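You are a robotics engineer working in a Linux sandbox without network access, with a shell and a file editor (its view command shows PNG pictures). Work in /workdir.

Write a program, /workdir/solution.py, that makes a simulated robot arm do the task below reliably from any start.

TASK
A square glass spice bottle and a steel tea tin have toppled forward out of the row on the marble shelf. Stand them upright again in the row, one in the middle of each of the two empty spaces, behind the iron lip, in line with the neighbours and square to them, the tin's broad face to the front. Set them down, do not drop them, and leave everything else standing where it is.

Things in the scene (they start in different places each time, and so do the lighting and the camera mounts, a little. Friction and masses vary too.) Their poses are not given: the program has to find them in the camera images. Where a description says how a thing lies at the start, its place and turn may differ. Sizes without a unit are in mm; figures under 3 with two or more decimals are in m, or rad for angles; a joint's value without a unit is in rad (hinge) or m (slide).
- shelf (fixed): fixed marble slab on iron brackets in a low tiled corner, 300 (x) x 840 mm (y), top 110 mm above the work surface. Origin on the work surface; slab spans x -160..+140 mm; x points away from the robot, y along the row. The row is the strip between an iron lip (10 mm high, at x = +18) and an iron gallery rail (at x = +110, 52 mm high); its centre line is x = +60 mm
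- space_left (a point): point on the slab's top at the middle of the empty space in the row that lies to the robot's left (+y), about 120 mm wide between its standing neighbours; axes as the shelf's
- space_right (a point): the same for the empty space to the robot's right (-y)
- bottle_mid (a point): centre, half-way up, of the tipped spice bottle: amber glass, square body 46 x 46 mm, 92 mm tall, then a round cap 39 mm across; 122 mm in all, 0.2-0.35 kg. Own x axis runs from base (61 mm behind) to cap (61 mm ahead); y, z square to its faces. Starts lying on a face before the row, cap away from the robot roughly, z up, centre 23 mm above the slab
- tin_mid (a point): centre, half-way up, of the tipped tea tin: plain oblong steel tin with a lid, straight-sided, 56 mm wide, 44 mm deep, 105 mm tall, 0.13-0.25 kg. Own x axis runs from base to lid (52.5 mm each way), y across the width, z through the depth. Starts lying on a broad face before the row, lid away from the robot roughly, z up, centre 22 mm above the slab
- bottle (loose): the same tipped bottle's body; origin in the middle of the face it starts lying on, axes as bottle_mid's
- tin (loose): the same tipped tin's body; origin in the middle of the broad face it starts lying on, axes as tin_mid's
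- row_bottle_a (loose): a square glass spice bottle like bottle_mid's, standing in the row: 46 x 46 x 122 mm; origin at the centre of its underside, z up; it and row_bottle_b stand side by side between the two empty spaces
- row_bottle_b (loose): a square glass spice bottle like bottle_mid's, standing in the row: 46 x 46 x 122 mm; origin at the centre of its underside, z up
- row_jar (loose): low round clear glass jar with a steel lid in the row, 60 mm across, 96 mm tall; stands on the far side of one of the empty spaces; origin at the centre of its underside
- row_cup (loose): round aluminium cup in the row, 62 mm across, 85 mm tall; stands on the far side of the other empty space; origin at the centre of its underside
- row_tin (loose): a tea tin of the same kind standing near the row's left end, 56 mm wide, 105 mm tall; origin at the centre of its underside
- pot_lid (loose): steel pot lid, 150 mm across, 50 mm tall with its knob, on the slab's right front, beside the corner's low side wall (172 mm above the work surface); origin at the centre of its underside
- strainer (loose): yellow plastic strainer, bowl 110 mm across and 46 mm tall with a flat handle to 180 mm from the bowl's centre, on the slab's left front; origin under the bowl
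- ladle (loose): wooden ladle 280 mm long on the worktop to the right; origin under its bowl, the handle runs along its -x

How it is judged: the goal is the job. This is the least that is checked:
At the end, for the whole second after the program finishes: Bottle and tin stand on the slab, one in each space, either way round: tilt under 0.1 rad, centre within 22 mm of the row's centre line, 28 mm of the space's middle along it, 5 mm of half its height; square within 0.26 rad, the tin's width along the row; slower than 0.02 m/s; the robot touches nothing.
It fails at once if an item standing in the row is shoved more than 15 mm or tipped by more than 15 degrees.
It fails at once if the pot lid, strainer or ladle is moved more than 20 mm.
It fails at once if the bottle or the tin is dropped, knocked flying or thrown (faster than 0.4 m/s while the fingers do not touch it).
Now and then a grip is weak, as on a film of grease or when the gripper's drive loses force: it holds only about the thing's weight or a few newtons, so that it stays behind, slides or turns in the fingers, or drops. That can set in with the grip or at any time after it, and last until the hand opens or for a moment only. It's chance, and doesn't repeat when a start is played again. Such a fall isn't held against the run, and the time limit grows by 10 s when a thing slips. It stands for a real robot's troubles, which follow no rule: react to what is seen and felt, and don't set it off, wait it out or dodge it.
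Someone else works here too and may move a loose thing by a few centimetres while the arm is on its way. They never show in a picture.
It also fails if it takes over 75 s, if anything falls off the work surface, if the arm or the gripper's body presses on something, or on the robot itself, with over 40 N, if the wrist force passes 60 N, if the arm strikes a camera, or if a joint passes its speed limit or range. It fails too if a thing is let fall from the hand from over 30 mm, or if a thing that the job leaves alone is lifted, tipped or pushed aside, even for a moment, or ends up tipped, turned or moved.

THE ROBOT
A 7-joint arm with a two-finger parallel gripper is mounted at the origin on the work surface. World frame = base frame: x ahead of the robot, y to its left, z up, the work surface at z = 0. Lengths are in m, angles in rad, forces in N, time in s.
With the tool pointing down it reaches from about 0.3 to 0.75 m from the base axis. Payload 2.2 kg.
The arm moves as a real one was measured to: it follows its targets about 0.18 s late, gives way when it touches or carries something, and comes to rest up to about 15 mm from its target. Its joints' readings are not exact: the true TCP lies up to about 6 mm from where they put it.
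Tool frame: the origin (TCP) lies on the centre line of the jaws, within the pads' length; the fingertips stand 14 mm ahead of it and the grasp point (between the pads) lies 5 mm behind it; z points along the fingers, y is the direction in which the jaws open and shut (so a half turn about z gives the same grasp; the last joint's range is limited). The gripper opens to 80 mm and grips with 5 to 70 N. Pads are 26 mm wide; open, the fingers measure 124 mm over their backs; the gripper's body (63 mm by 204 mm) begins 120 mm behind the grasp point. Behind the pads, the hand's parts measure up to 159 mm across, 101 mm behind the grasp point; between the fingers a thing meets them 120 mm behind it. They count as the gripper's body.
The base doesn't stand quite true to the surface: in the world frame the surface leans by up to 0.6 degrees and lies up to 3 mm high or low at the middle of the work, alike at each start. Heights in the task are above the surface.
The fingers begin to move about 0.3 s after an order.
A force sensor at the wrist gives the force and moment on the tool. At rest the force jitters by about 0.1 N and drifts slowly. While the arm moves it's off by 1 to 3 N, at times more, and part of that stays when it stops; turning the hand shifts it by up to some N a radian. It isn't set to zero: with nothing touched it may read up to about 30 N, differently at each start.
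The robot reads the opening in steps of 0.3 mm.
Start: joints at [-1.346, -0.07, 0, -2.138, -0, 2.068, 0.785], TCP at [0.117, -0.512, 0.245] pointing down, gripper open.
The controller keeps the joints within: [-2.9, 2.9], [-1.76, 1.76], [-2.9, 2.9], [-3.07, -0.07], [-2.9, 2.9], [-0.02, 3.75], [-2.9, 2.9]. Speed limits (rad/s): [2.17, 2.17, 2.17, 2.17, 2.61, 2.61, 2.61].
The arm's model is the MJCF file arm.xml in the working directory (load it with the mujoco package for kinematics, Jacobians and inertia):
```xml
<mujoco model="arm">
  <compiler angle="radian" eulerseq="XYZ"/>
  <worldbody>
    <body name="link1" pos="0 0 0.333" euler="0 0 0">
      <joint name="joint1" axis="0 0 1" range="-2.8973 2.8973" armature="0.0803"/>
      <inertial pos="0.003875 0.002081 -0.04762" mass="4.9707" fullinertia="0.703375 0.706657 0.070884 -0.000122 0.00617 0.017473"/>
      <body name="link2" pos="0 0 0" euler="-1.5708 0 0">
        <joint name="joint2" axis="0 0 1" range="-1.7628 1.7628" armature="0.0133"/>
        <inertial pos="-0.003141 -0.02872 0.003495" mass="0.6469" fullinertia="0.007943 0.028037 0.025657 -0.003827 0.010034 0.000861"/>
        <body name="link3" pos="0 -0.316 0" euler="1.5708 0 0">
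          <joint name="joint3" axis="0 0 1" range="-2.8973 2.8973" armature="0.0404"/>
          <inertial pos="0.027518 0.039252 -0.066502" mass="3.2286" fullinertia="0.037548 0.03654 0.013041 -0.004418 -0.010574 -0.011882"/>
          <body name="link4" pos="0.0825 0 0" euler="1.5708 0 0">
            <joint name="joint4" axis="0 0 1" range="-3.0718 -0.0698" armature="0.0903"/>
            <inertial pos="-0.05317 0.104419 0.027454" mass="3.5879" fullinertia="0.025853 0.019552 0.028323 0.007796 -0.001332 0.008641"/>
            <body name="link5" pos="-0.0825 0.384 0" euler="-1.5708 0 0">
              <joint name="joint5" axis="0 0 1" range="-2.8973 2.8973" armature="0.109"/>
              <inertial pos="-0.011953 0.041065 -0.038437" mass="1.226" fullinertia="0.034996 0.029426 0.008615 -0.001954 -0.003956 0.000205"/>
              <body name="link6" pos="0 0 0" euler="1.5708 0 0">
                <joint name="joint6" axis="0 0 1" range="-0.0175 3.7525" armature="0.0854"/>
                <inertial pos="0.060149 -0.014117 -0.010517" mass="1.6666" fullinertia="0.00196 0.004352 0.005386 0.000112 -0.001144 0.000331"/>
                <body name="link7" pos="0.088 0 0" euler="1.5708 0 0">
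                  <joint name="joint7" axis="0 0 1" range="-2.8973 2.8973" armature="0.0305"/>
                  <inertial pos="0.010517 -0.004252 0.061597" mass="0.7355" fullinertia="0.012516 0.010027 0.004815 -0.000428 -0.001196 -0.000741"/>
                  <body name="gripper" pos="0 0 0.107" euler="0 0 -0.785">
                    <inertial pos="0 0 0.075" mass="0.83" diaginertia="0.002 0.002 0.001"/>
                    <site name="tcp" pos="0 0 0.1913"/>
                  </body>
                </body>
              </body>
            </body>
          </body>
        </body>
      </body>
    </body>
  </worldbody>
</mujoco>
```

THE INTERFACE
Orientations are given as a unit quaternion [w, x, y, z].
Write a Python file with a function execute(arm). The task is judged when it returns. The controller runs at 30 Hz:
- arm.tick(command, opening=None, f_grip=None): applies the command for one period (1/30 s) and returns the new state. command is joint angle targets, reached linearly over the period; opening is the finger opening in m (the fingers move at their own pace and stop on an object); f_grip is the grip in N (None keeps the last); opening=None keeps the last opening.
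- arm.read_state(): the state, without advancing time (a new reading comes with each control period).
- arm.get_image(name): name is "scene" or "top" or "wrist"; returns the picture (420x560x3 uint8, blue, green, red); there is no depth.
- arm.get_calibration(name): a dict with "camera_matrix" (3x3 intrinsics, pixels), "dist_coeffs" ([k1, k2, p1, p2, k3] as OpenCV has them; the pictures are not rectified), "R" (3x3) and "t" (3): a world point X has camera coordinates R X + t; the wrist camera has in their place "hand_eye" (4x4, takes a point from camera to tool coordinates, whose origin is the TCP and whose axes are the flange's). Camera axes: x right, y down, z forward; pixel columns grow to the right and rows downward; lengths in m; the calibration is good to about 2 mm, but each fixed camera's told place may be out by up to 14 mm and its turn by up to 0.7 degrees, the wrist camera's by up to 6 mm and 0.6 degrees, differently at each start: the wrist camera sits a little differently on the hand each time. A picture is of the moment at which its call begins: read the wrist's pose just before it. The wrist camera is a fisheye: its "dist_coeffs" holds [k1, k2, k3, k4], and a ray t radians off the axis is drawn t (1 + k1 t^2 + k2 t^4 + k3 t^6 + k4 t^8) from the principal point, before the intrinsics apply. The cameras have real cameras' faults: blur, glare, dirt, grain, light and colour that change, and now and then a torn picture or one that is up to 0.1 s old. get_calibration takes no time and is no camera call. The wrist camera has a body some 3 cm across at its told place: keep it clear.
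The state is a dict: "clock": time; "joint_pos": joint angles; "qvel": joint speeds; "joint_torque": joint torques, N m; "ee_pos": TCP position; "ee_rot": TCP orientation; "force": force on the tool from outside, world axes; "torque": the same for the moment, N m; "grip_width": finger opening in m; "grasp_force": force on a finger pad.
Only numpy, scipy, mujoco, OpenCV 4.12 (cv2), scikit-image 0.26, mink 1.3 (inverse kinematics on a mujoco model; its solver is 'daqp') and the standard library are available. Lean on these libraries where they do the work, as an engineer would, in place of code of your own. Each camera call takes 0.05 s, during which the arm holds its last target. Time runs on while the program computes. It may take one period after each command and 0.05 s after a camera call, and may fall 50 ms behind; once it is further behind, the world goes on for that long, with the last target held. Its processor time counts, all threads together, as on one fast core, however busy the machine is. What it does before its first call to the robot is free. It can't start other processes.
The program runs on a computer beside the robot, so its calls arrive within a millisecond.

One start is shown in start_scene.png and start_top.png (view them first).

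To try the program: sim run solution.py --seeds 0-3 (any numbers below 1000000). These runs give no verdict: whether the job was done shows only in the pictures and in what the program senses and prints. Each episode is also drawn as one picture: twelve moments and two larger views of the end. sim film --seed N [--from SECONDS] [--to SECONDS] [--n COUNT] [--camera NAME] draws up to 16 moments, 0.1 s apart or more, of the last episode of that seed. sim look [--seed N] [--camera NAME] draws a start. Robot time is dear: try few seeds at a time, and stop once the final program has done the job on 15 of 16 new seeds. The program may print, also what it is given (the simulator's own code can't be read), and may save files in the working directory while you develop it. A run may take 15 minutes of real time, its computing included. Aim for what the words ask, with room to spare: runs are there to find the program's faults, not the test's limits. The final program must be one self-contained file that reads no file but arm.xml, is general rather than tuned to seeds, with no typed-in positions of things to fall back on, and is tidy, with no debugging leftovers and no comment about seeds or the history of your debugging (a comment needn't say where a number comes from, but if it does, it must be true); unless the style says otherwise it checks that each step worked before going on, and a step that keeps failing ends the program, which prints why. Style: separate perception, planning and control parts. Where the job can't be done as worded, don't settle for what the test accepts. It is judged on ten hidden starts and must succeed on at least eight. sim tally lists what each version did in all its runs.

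View /workdir/start_scene.png

View /workdir/start_top.png

```bash
cd /workdir; ls -la; sim --help; sim run --help; sim look --help; sim film --help; nproc; free -g
```

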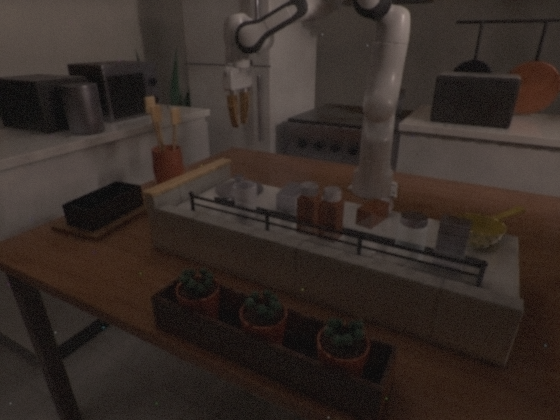

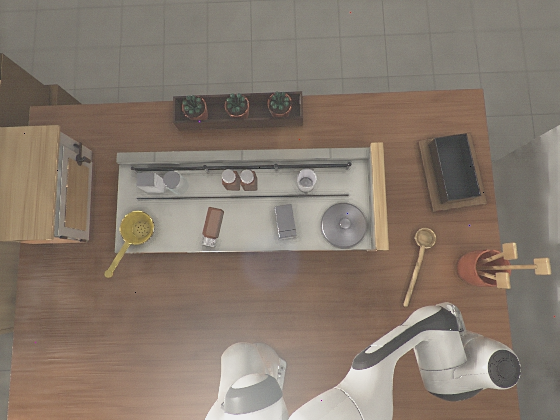

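```text
total 688
drwxr-xr-x  3 agent agent   4096 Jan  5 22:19 .
drwxr-xr-x 23 root  root    4096 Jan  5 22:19 ..
-rw-r--r--  1 agent agent   2541 Jan  1  1970 arm.xml
drwxr-xr-x  2 agent agent   4096 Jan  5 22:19 pics
-rw-r--r--  1 agent agent 337564 Jan  1  1970 start_scene.png
-rw-r--r--  1 agent agent 344135 Jan  1  1970 start_top.png
usage: sim [-h] {run,look,film,tally} ...

positional arguments:
  {run,look,film,tally}

options:
  -h, --help            show this help message and exit
usage: sim run [-h] [--seeds SEEDS] [--film] program

positional arguments:
  program

options:
  -h, --help     show this help message and exit
  --seeds SEEDS
  --film
usage: sim look [-h] [--seed SEED] [--camera CAMERA]

options:
  -h, --help       show this help message and exit
  --seed SEED
  --camera CAMERA
usage: sim film [-h] [--seed SEED] [--from START] [--to STOP] [--n N]
                [--camera CAMERA]

options:
  -h, --help       show this help message and exit
  --seed SEED
  --from START
  --to STOP
  --n N
  --camera CAMERA
4
               total        used        free      shared  buff/cache   available
Mem:               7           0           7           0           0           7
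Swap:              0           0           0
```

```bash
cd /workdir; ls pics; python3 -c "
import cv2
a=cv2.imread('start_top.png');cv2.imwrite('/tmp/a.png',cv2.resize(a[120:290,90:410],None,fx=4,fy=4,interpolation=cv2.INTER_CUBIC))
a=cv2.imread('start_scene.png');cv2.imwrite('/tmp/b.png',cv2.convertScaleAbs(cv2.resize(a[140:340,130:540],None,fx=3,fy=3,interpolation=cv2.INTER_CUBIC),alpha=2))
"; for s in 0 1 2 3; do sim look --seed $s --camera top; done; sim look --seed 0 --camera wrist; sim tally
```

View /tmp/a.png

View /tmp/b.png

```text
picture: /workdir/pics/look_1.png
picture: /workdir/pics/look_2.png
picture: /workdir/pics/look_3.png
picture: /workdir/pics/look_4.png
picture: /workdir/pics/look_5.png
no runs yet
```

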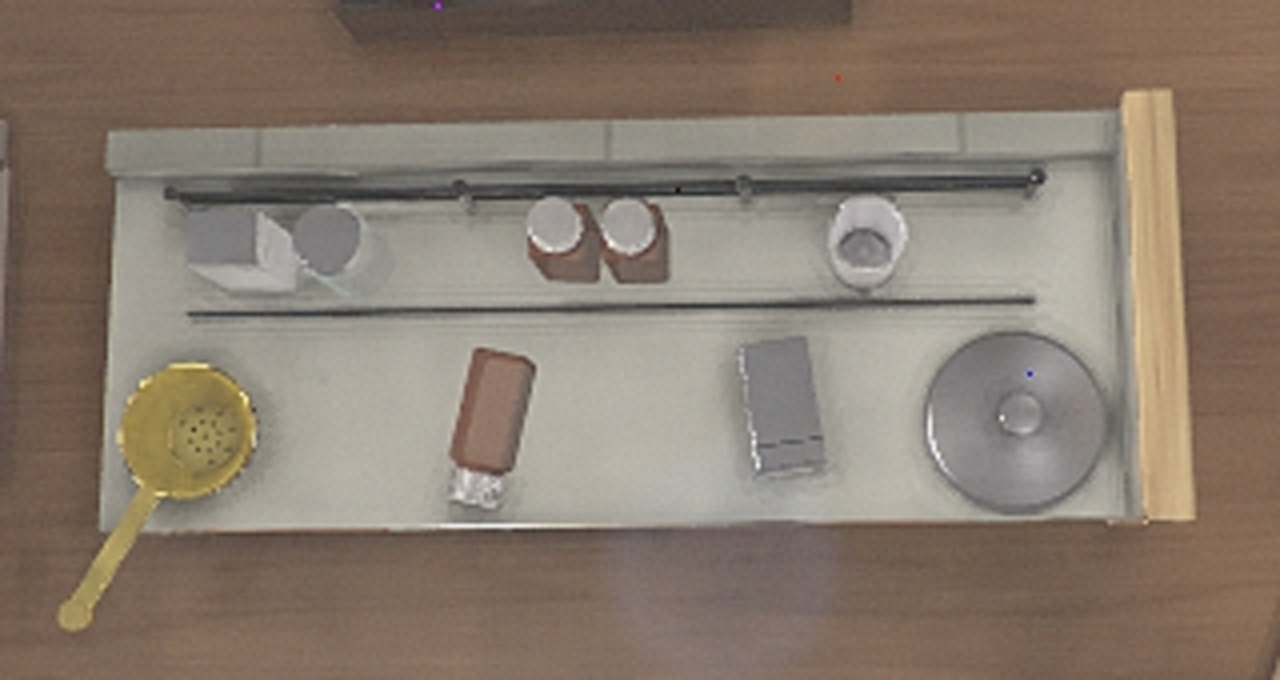

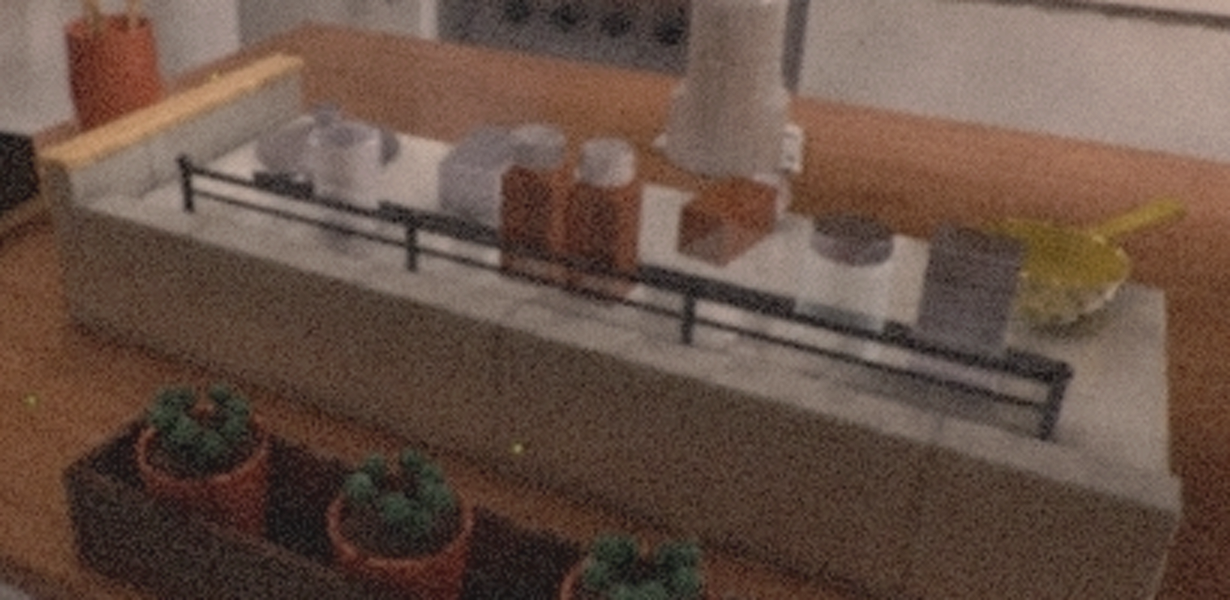

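```bash
cd /workdir; for s in 4 5 6 7 8 9 10 11; do sim look --seed $s --camera top; done; python3 -c "
import cv2,numpy as np
ims=[cv2.imread(f'pics/look_{i}.png') for i in [1,2,3,4,6,7,8,9,10,11,12,13]]
print(ims[0].shape)
c=[cv2.resize(a[100:300,70:430],None,fx=1.8,fy=1.8,interpolation=cv2.INTER_CUBIC) for a in ims]
cv2.imwrite('/tmp/a.png',np.vstack([np.hstack(c[i:i+3]) for i in range(0,12,3)]))
"
```

View /tmp/a.png

View /workdir/pics/look_5.png

```text
picture: /workdir/pics/look_6.png
picture: /workdir/pics/look_7.png
picture: /workdir/pics/look_8.png
picture: /workdir/pics/look_9.png
picture: /workdir/pics/look_10.png
picture: /workdir/pics/look_11.png
picture: /workdir/pics/look_12.png
picture: /workdir/pics/look_13.png
(420, 560, 3)
```

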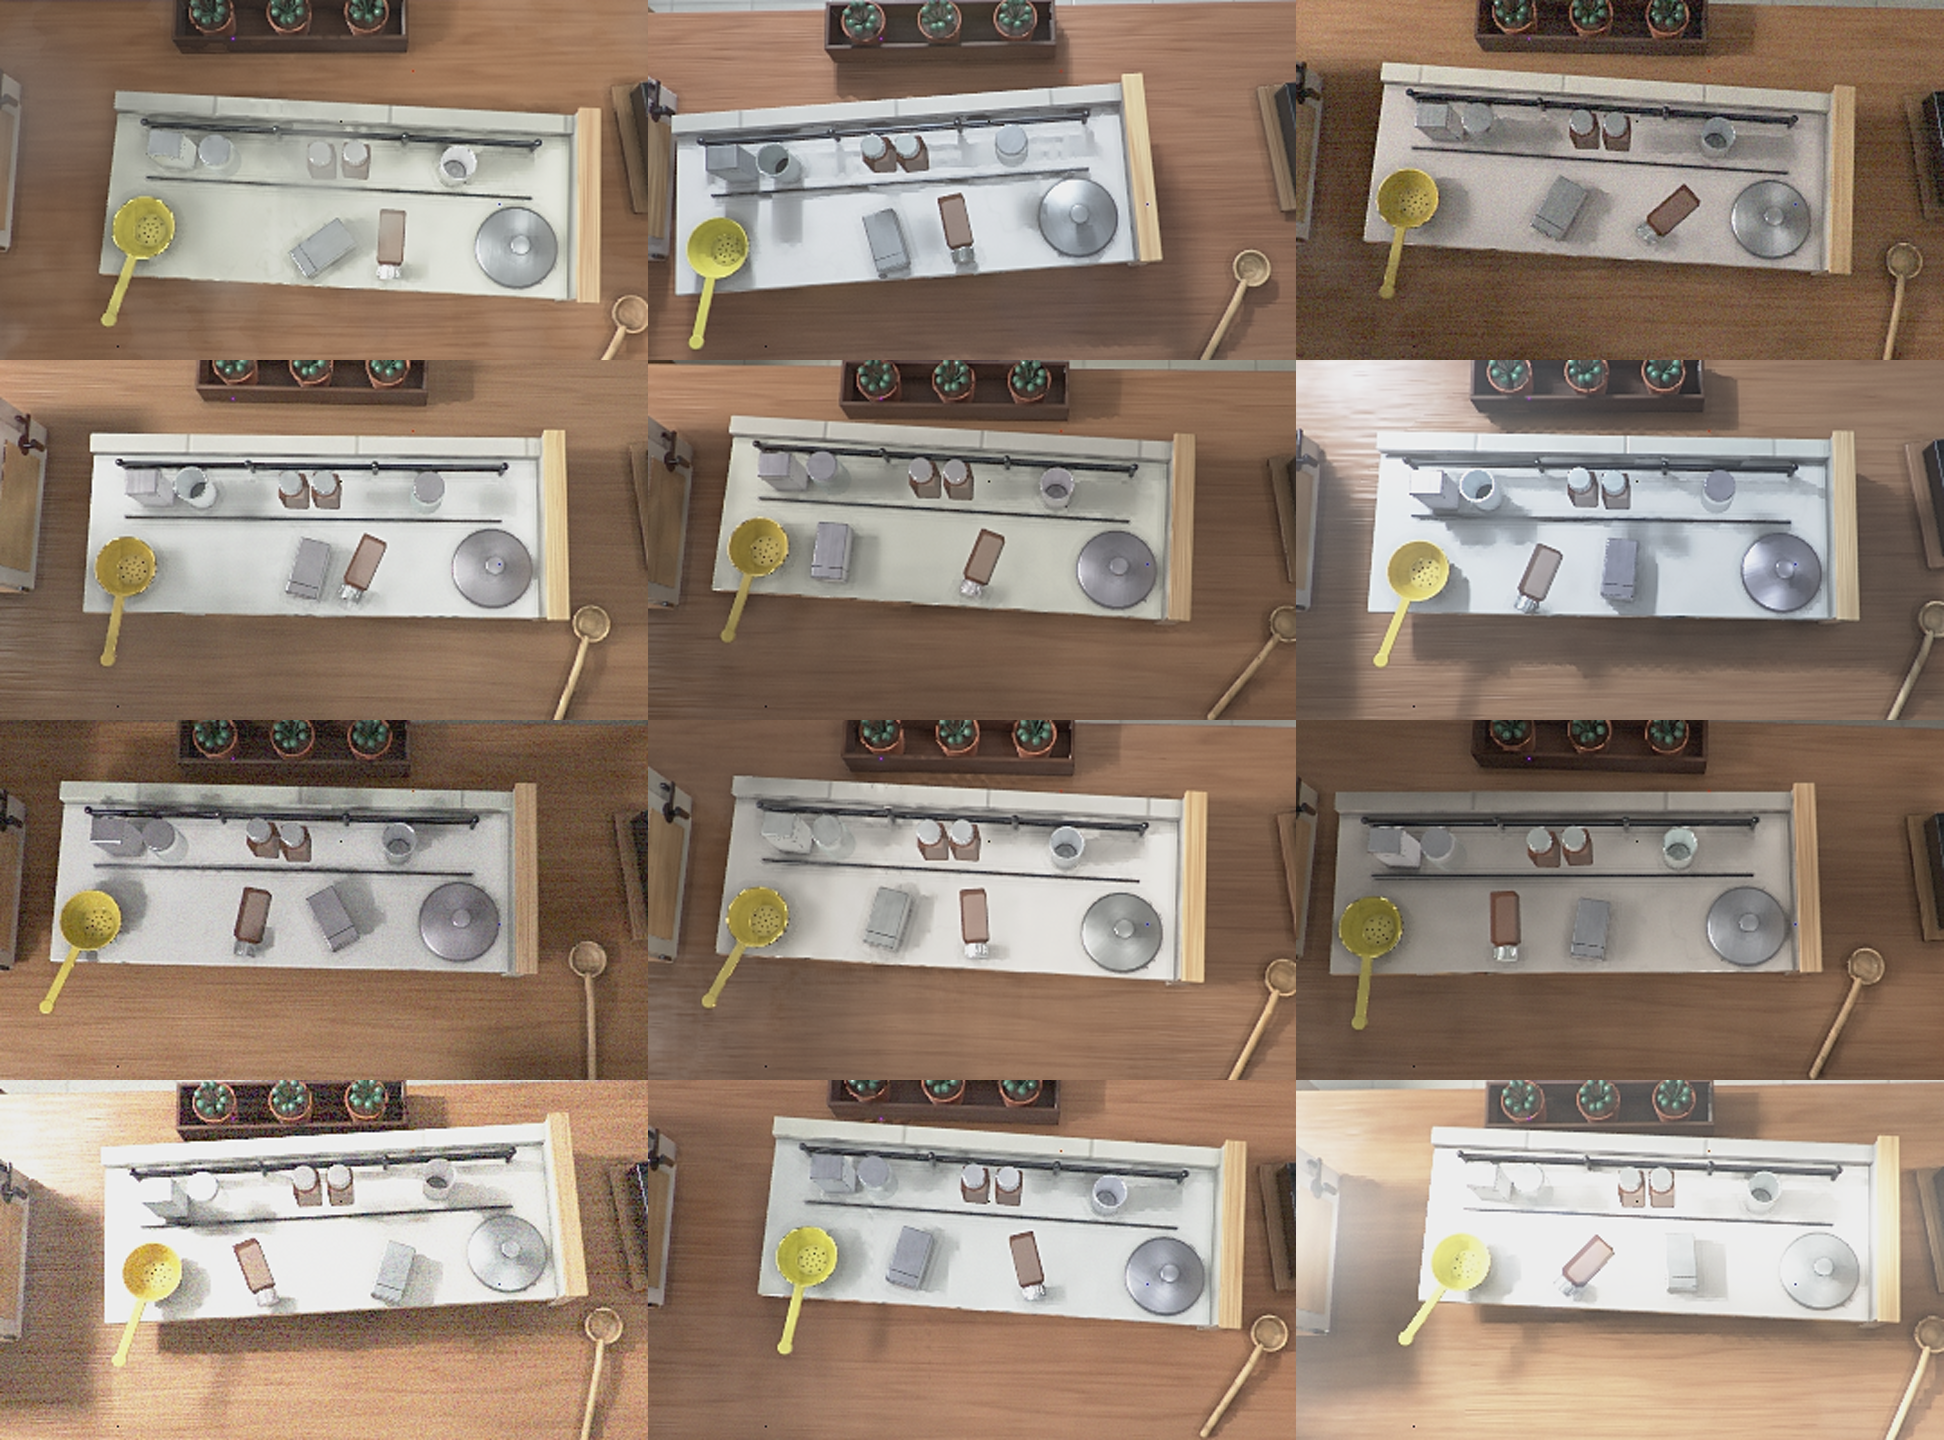

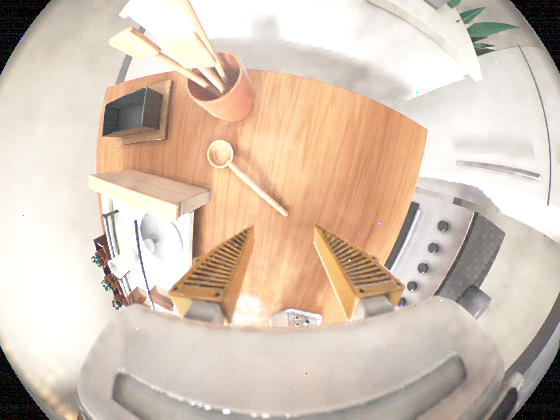

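```bash
mkdir -p /workdir/dev /workdir/data; cd /workdir; cat > dev/probe.py <<'E'
import numpy as np, mujoco, pickle, time, os
from scipy.spatial.transform import Rotation as Ro
m=mujoco.MjModel.from_xml_path('arm.xml'); d=mujoco.MjData(m)
def fk(q):
    d.qpos[:]=q; mujoco.mj_kinematics(m,d); mujoco.mj_comPos(m,d); return d.site_xpos[0].copy(), d.site_xmat[0].reshape(3,3).copy()
def ik(p,R,q):
    q=q.copy()
    for i in range(300):
        a,B=fk(q); e=np.r_[p-a,Ro.from_matrix(R@B.T).as_rotvec()]
        J=np.zeros((6,7)); mujoco.mj_jacSite(m,d,J[:3],J[3:],0)
        dq=J.T@np.linalg.solve(J@J.T+1e-3*np.eye(6),e); q+=dq*min(1,.1/(abs(dq).max()+1e-9))
    return q
def execute(arm):
    s=arm.read_state(); print(s)
    cal={n:arm.get_calibration(n) for n in('scene','top','wrist')}
    print(cal)
    q=np.array(s['joint_pos']); print(fk(q))
    shots=[];log=[]
    def snap(names):
        for n in names:
            s=arm.read_state(); shots.append((n,s,arm.get_image(n)))
    def go(q1,T,op=None):
        nonlocal q
        n=int(T*30)
        for i in range(1,n+20):
            u=min(1,i/n); u=u**3*(10-15*u+6*u*u); c=q+(q1-q)*u; log.append((c,arm.tick(c,op)))
        q=q1
        print(np.round(fk(q)[0]-log[-1][1]['ee_pos'],4),np.round(q-log[-1][1]['joint_pos'],4))
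    snap(['top','top','top','scene','scene','scene','wrist'])
    p,R=fk(q); go(ik(np.array([.1,-.42,.42]),R,q),1.5)
    D=np.diag([1.,-1,-1]); q0=np.array([0,-.2,0,-2,0,1.9,.785])
    for p,op,T in (([.45,-.15,.36],.08,2.5),([.48,-.1,.28],.08,1.2),([.48,0,.28],.056,1.2),([.48,.1,.28],.03,1.2),([.45,.15,.36],0.,1.2)):
        go(ik(np.array(p),D,q0),T,op); snap(['wrist','wrist','top','scene'])
    pickle.dump((cal,shots,log),open('data/probe_%d.pkl'%int(abs(cal['top']['t'][0])*1e6),'wb'))
E
time sim run dev/probe.py --seeds 0-1; ls data
```

```text
seed 0: ran (15.25 s)
  peaks (forces smoothed over 0.04 s; joint_speed as a share of its limit): {'wrist_N': 1.11, 'joint_speed': 0.42}
  printed:
    {'clock': 0.0, 'joint_pos': array([-1.34602716e+00, -7.11061031e-02,  8.37685840e-05, -2.13720016e+00,
           -2.18501710e-08,  2.06753675e+00,  7.85050901e-01]), 'qvel': array([-1.13141485e-03, -1.39371213e-03, -1.37913226e-03, -1.01494000e-03,
           -6.43084138e-05,  2.36215340e-03,  5.20026754e-04]), 'joint_torque': array([  0.13616791, -27.64308485,   0.08258316,  22.44785953,
             0.57235056,   2.34826245,   0.05494214]), 'ee_pos': array([ 0.11713   , -0.51211237,  0.24596305]), 'ee_rot': array([ 4.51944856e-04,  7.81956698e-01, -6.23332337e-01,  5.62224470e-04]), 'force': array([  8.31031438,  16.19548039, -27.14165768]), 'torque': array([ 0.56019565, -0.00093039,  0.16875236]), 'grasp_force': 0.0, 'grip_width': 0.080494}
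    {'scene': {'camera_matrix': array([[376.075,   0.   , 280.375],
           [  0.   , 375.9  , 209.85 ],
           [  0.   ,   0.   ,   1.   ]]), 'dist_coeffs': array([-0.028 ,  0.0185,  0.    ,  0.    ,  0.    ]), 'R': array([[-0.49584138,  0.86837119,  0.00853219],
           [ 0.39233617,  0.23276815, -0.88988275],
           [-0.77473457, -0.4378932 , -0.45610951]]), 't': array([ 0.33867925, -0.0847079 ,  1.43047489])}, 'top': {'camera_matrix': array([[403.77166667,   0.        , 279.5       ],
           [  0.        , 403.77166667, 209.5       ],
           [  0.        ,   0.        ,   1.        ]]), 'dist_coeffs': array([-0.,  0.,  0.,  0.,  0.]), 'R': array([[-0.01298087, -0.99987452,  0.00907978],
           [-0.98683198,  0.01134633, -0.16135024],
           [ 0.16122697, -0.01105468, -0.98685544]]), 't': array([-0.11222664,  0.53700338,  1.35100949])}, 'wrist': {'camera_matrix': array([[151.34583333,   0.        , 279.5       ],
           [  0.        , 151.34583333, 209.5       ],
           [  0.        ,   0.        ,   1.        ]]), 'dist_coeffs': array([ 0.1158, -0.0274,  0.    ,  0.    ]), 'hand_eye': array([[-6.59330773e-04, -9.61271830e-01, -2.75601224e-01,
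             8.28465444e-02],
           [ 9.99999462e-01, -4.13023445e-04, -9.51746914e-04,
            -5.29830227e-03],
           [ 8.01057730e-04, -2.75601704e-01,  9.61271585e-01,
            -1.71944829e-01],
           [ 0.00000000e+00,  0.00000000e+00,  0.00000000e+00,
             1.00000000e+00]])}}
    (array([ 0.11713391, -0.51211148,  0.24596305]), array([[ 2.22913468e-01, -9.74838182e-01,  3.22990806e-04],
           [-9.74837168e-01, -2.22913702e-01, -1.40607399e-03],
           [ 1.44269369e-03, -1.43061323e-06, -9.99998959e-01]]))
    [0.0009 0.0023 0.0022] [ 0.0033  0.0004 -0.0012  0.0073  0.0016 -0.0128  0.0073]
    [-0.0015 -0.0036 -0.0047] [ 0.0189 -0.0109 -0.0197 -0.0235 -0.0155  0.0227 -0.0212]
    [-0.0012  0.0046 -0.0028] [ 0.0051 -0.0147 -0.0017 -0.0253  0.0089  0.0224  0.0195]
    [-0.0067  0.0058 -0.0002] [ 0.0038 -0.0355 -0.0021 -0.0413  0.0204  0.0238  0.0155]
    [ 0.0001  0.0062 -0.0002] [ 0.004  -0.0056 -0.0015 -0.0088  0.0206  0.0145  0.0157]
    [-0.0054  0.0058  0.0043] [ 0.0039 -0.0084 -0.0008  0.0036  0.0202 -0.015   0.0185]
seed 1: ran (15.25 s)
  peaks (forces smoothed over 0.04 s; joint_speed as a share of its limit): {'wrist_N': 1.1, 'joint_speed': 0.42}
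  printed:
    {'clock': 0.0, 'joint_pos': array([-1.34599450e+00, -7.10761724e-02,  3.82223600e-05, -2.13723267e+00,
            9.20398619e-06,  2.06762313e+00,  7.84986348e-01]), 'qvel': array([-9.72094502e-04, -9.89095476e-04,  6.99511167e-04, -7.24086116e-05,
            7.24532500e-05,  1.53515639e-03,  8.32164363e-04]), 'joint_torque': array([  0.13686569, -27.63789271,   0.08507921,  22.4540402 ,
             0.57697566,   2.3502566 ,   0.05486085]), 'ee_pos': array([ 0.11712792, -0.51212299,  0.24593983]), 'ee_rot': array([ 4.54991832e-04,  7.81971460e-01, -6.23313803e-01,  5.75107161e-04]), 'force': array([  2.47340004, -15.28058807,  -6.99455253]), 'torque': array([ 0.04023745, -0.03083865,  0.06267217]), 'grasp_force': 0.0, 'grip_width': 0.080494}
    {'scene': {'camera_matrix': array([[376.075,   0.   , 280.375],
           [  0.   , 375.9  , 209.85 ],
           [  0.   ,   0.   ,   1.   ]]), 'dist_coeffs': array([-0.028 ,  0.0185,  0.    ,  0.    ,  0.    ]), 'R': array([[-0.47320939,  0.88093962,  0.00427268],
           [ 0.38585732,  0.21162403, -0.89795846],
           [-0.79195139, -0.42327373, -0.44005948]]), 't': array([ 0.32730139, -0.10359289,  1.41506112])}, 'top': {'camera_matrix': array([[403.77166667,   0.        , 279.5       ],
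           [  0.        , 403.77166667, 209.5       ],
           [  0.        ,   0.        ,   1.        ]]), 'dist_coeffs': array([-0.,  0.,  0.,  0.,  0.]), 'R': array([[-0.01963802, -0.99980583, -0.00162643],
           [-0.98540792,  0.01963026, -0.16907363],
           [ 0.16907273, -0.00171758, -0.98560208]]), 't': array([-0.08173835,  0.52364896,  1.36687147])}, 'wrist': {'camera_matrix': array([[151.34583333,   0.        , 279.5       ],
           [  0.        , 151.34583333, 209.5       ],
           [  0.        ,   0.        ,   1.        ]]), 'dist_coeffs': array([ 0.1158, -0.0274,  0.    ,  0.    ]), 'hand_eye': array([[-6.59330773e-04, -9.61271830e-01, -2.75601224e-01,
             8.28463473e-02],
           [ 9.99999462e-01, -4.13023445e-04, -9.51746914e-04,
            -5.29427261e-03],
           [ 8.01057730e-04, -2.75601704e-01,  9.61271585e-01,
            -1.71952596e-01],
           [ 0.00000000e+00,  0.00000000e+00,  0.00000000e+00,
             1.00000000e+00]])}}
    (array([ 0.11713183, -0.51212209,  0.24593983]), array([[ 2.22959647e-01, -9.74827616e-01,  3.39373549e-04],
           [-9.74826572e-01, -2.22959905e-01, -1.42689177e-03],
           [ 1.46664020e-03, -1.26910672e-05, -9.99998924e-01]]))
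    [0.0009 0.0023 0.0022] [ 0.0033  0.0004 -0.0012  0.0074  0.0016 -0.0128  0.0073]
    [-0.0015 -0.0036 -0.0047] [ 0.0189 -0.0108 -0.0197 -0.0234 -0.0155  0.0227 -0.0212]
    [-0.0012  0.0046 -0.0029] [ 0.0051 -0.0147 -0.0017 -0.0253  0.0089  0.0224  0.0195]
    [-0.0067  0.0058 -0.0003] [ 0.0038 -0.0355 -0.0021 -0.0413  0.0203  0.0238  0.0155]
    [ 0.0001  0.0062 -0.0002] [ 0.0041 -0.0056 -0.0015 -0.0088  0.0206  0.0145  0.0158]
    [-0.0054  0.0058  0.0044] [ 0.0039 -0.0085 -0.0008  0.0037  0.0201 -0.015   0.0185]
seed 0 drawn, picture: /workdir/pics/film_2_0.png
seed 1 drawn, picture: /workdir/pics/film_2_1.png
2 run
probe_112226.pkl
probe_81738.pkl

real	0m28.008s
user	0m0.035s
sys	0m0.005s
```

```bash
cd /workdir; python3 -c "
import cv2,numpy as np,pickle
r=[]
for f in ['112226','81738']:
  cal,sh,log=pickle.load(open(f'data/probe_{f}.pkl','rb'))
  w=[s[2] for s in sh if s[0]=='wrist']
  r.append(np.hstack([w[1],w[5],w[9]]))
  if f=='81738': cv2.imwrite('/tmp/b.png',cv2.resize(w[3],None,fx=3,fy=3,interpolation=cv2.INTER_CUBIC))
  for n in ('top','scene'):
    c=cal[n];print(n,-c['R'].T@c['t'])
  c=cal['top'];C=-c['R'].T@c['t']
  for u,v in ([(147/1.8+70,177/1.8+100),(531/1.8+70,197/1.8+100)] if f=='112226' else [((709-648)/1.8+70,196/1.8+100),((1089-648)/1.8+70,169/1.8+100)]):
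    d=c['R'].T@np.linalg.inv(c['camera_matrix'])@[u,v,1];print(C+d*(.117-C[2])/d[2])
cv2.imwrite('/tmp/a.png',np.vstack(r))
"
```

View /tmp/a.png

View /tmp/b.png

View /workdir/pics/film_2_1.png

```text
top [ 0.31065615 -0.1033706   1.42091568]
scene [1.30940351 0.35201323 0.57418343]
[0.56558298 0.30052149 0.117     ]
[ 0.52064404 -0.39831136  0.117     ]
top [ 0.28330196 -0.08965414  1.43559365]
scene [1.31551378 0.33254819 0.52829049]
[0.52315341 0.49033151 0.117     ]
[ 0.55995275 -0.21135971  0.117     ]
```

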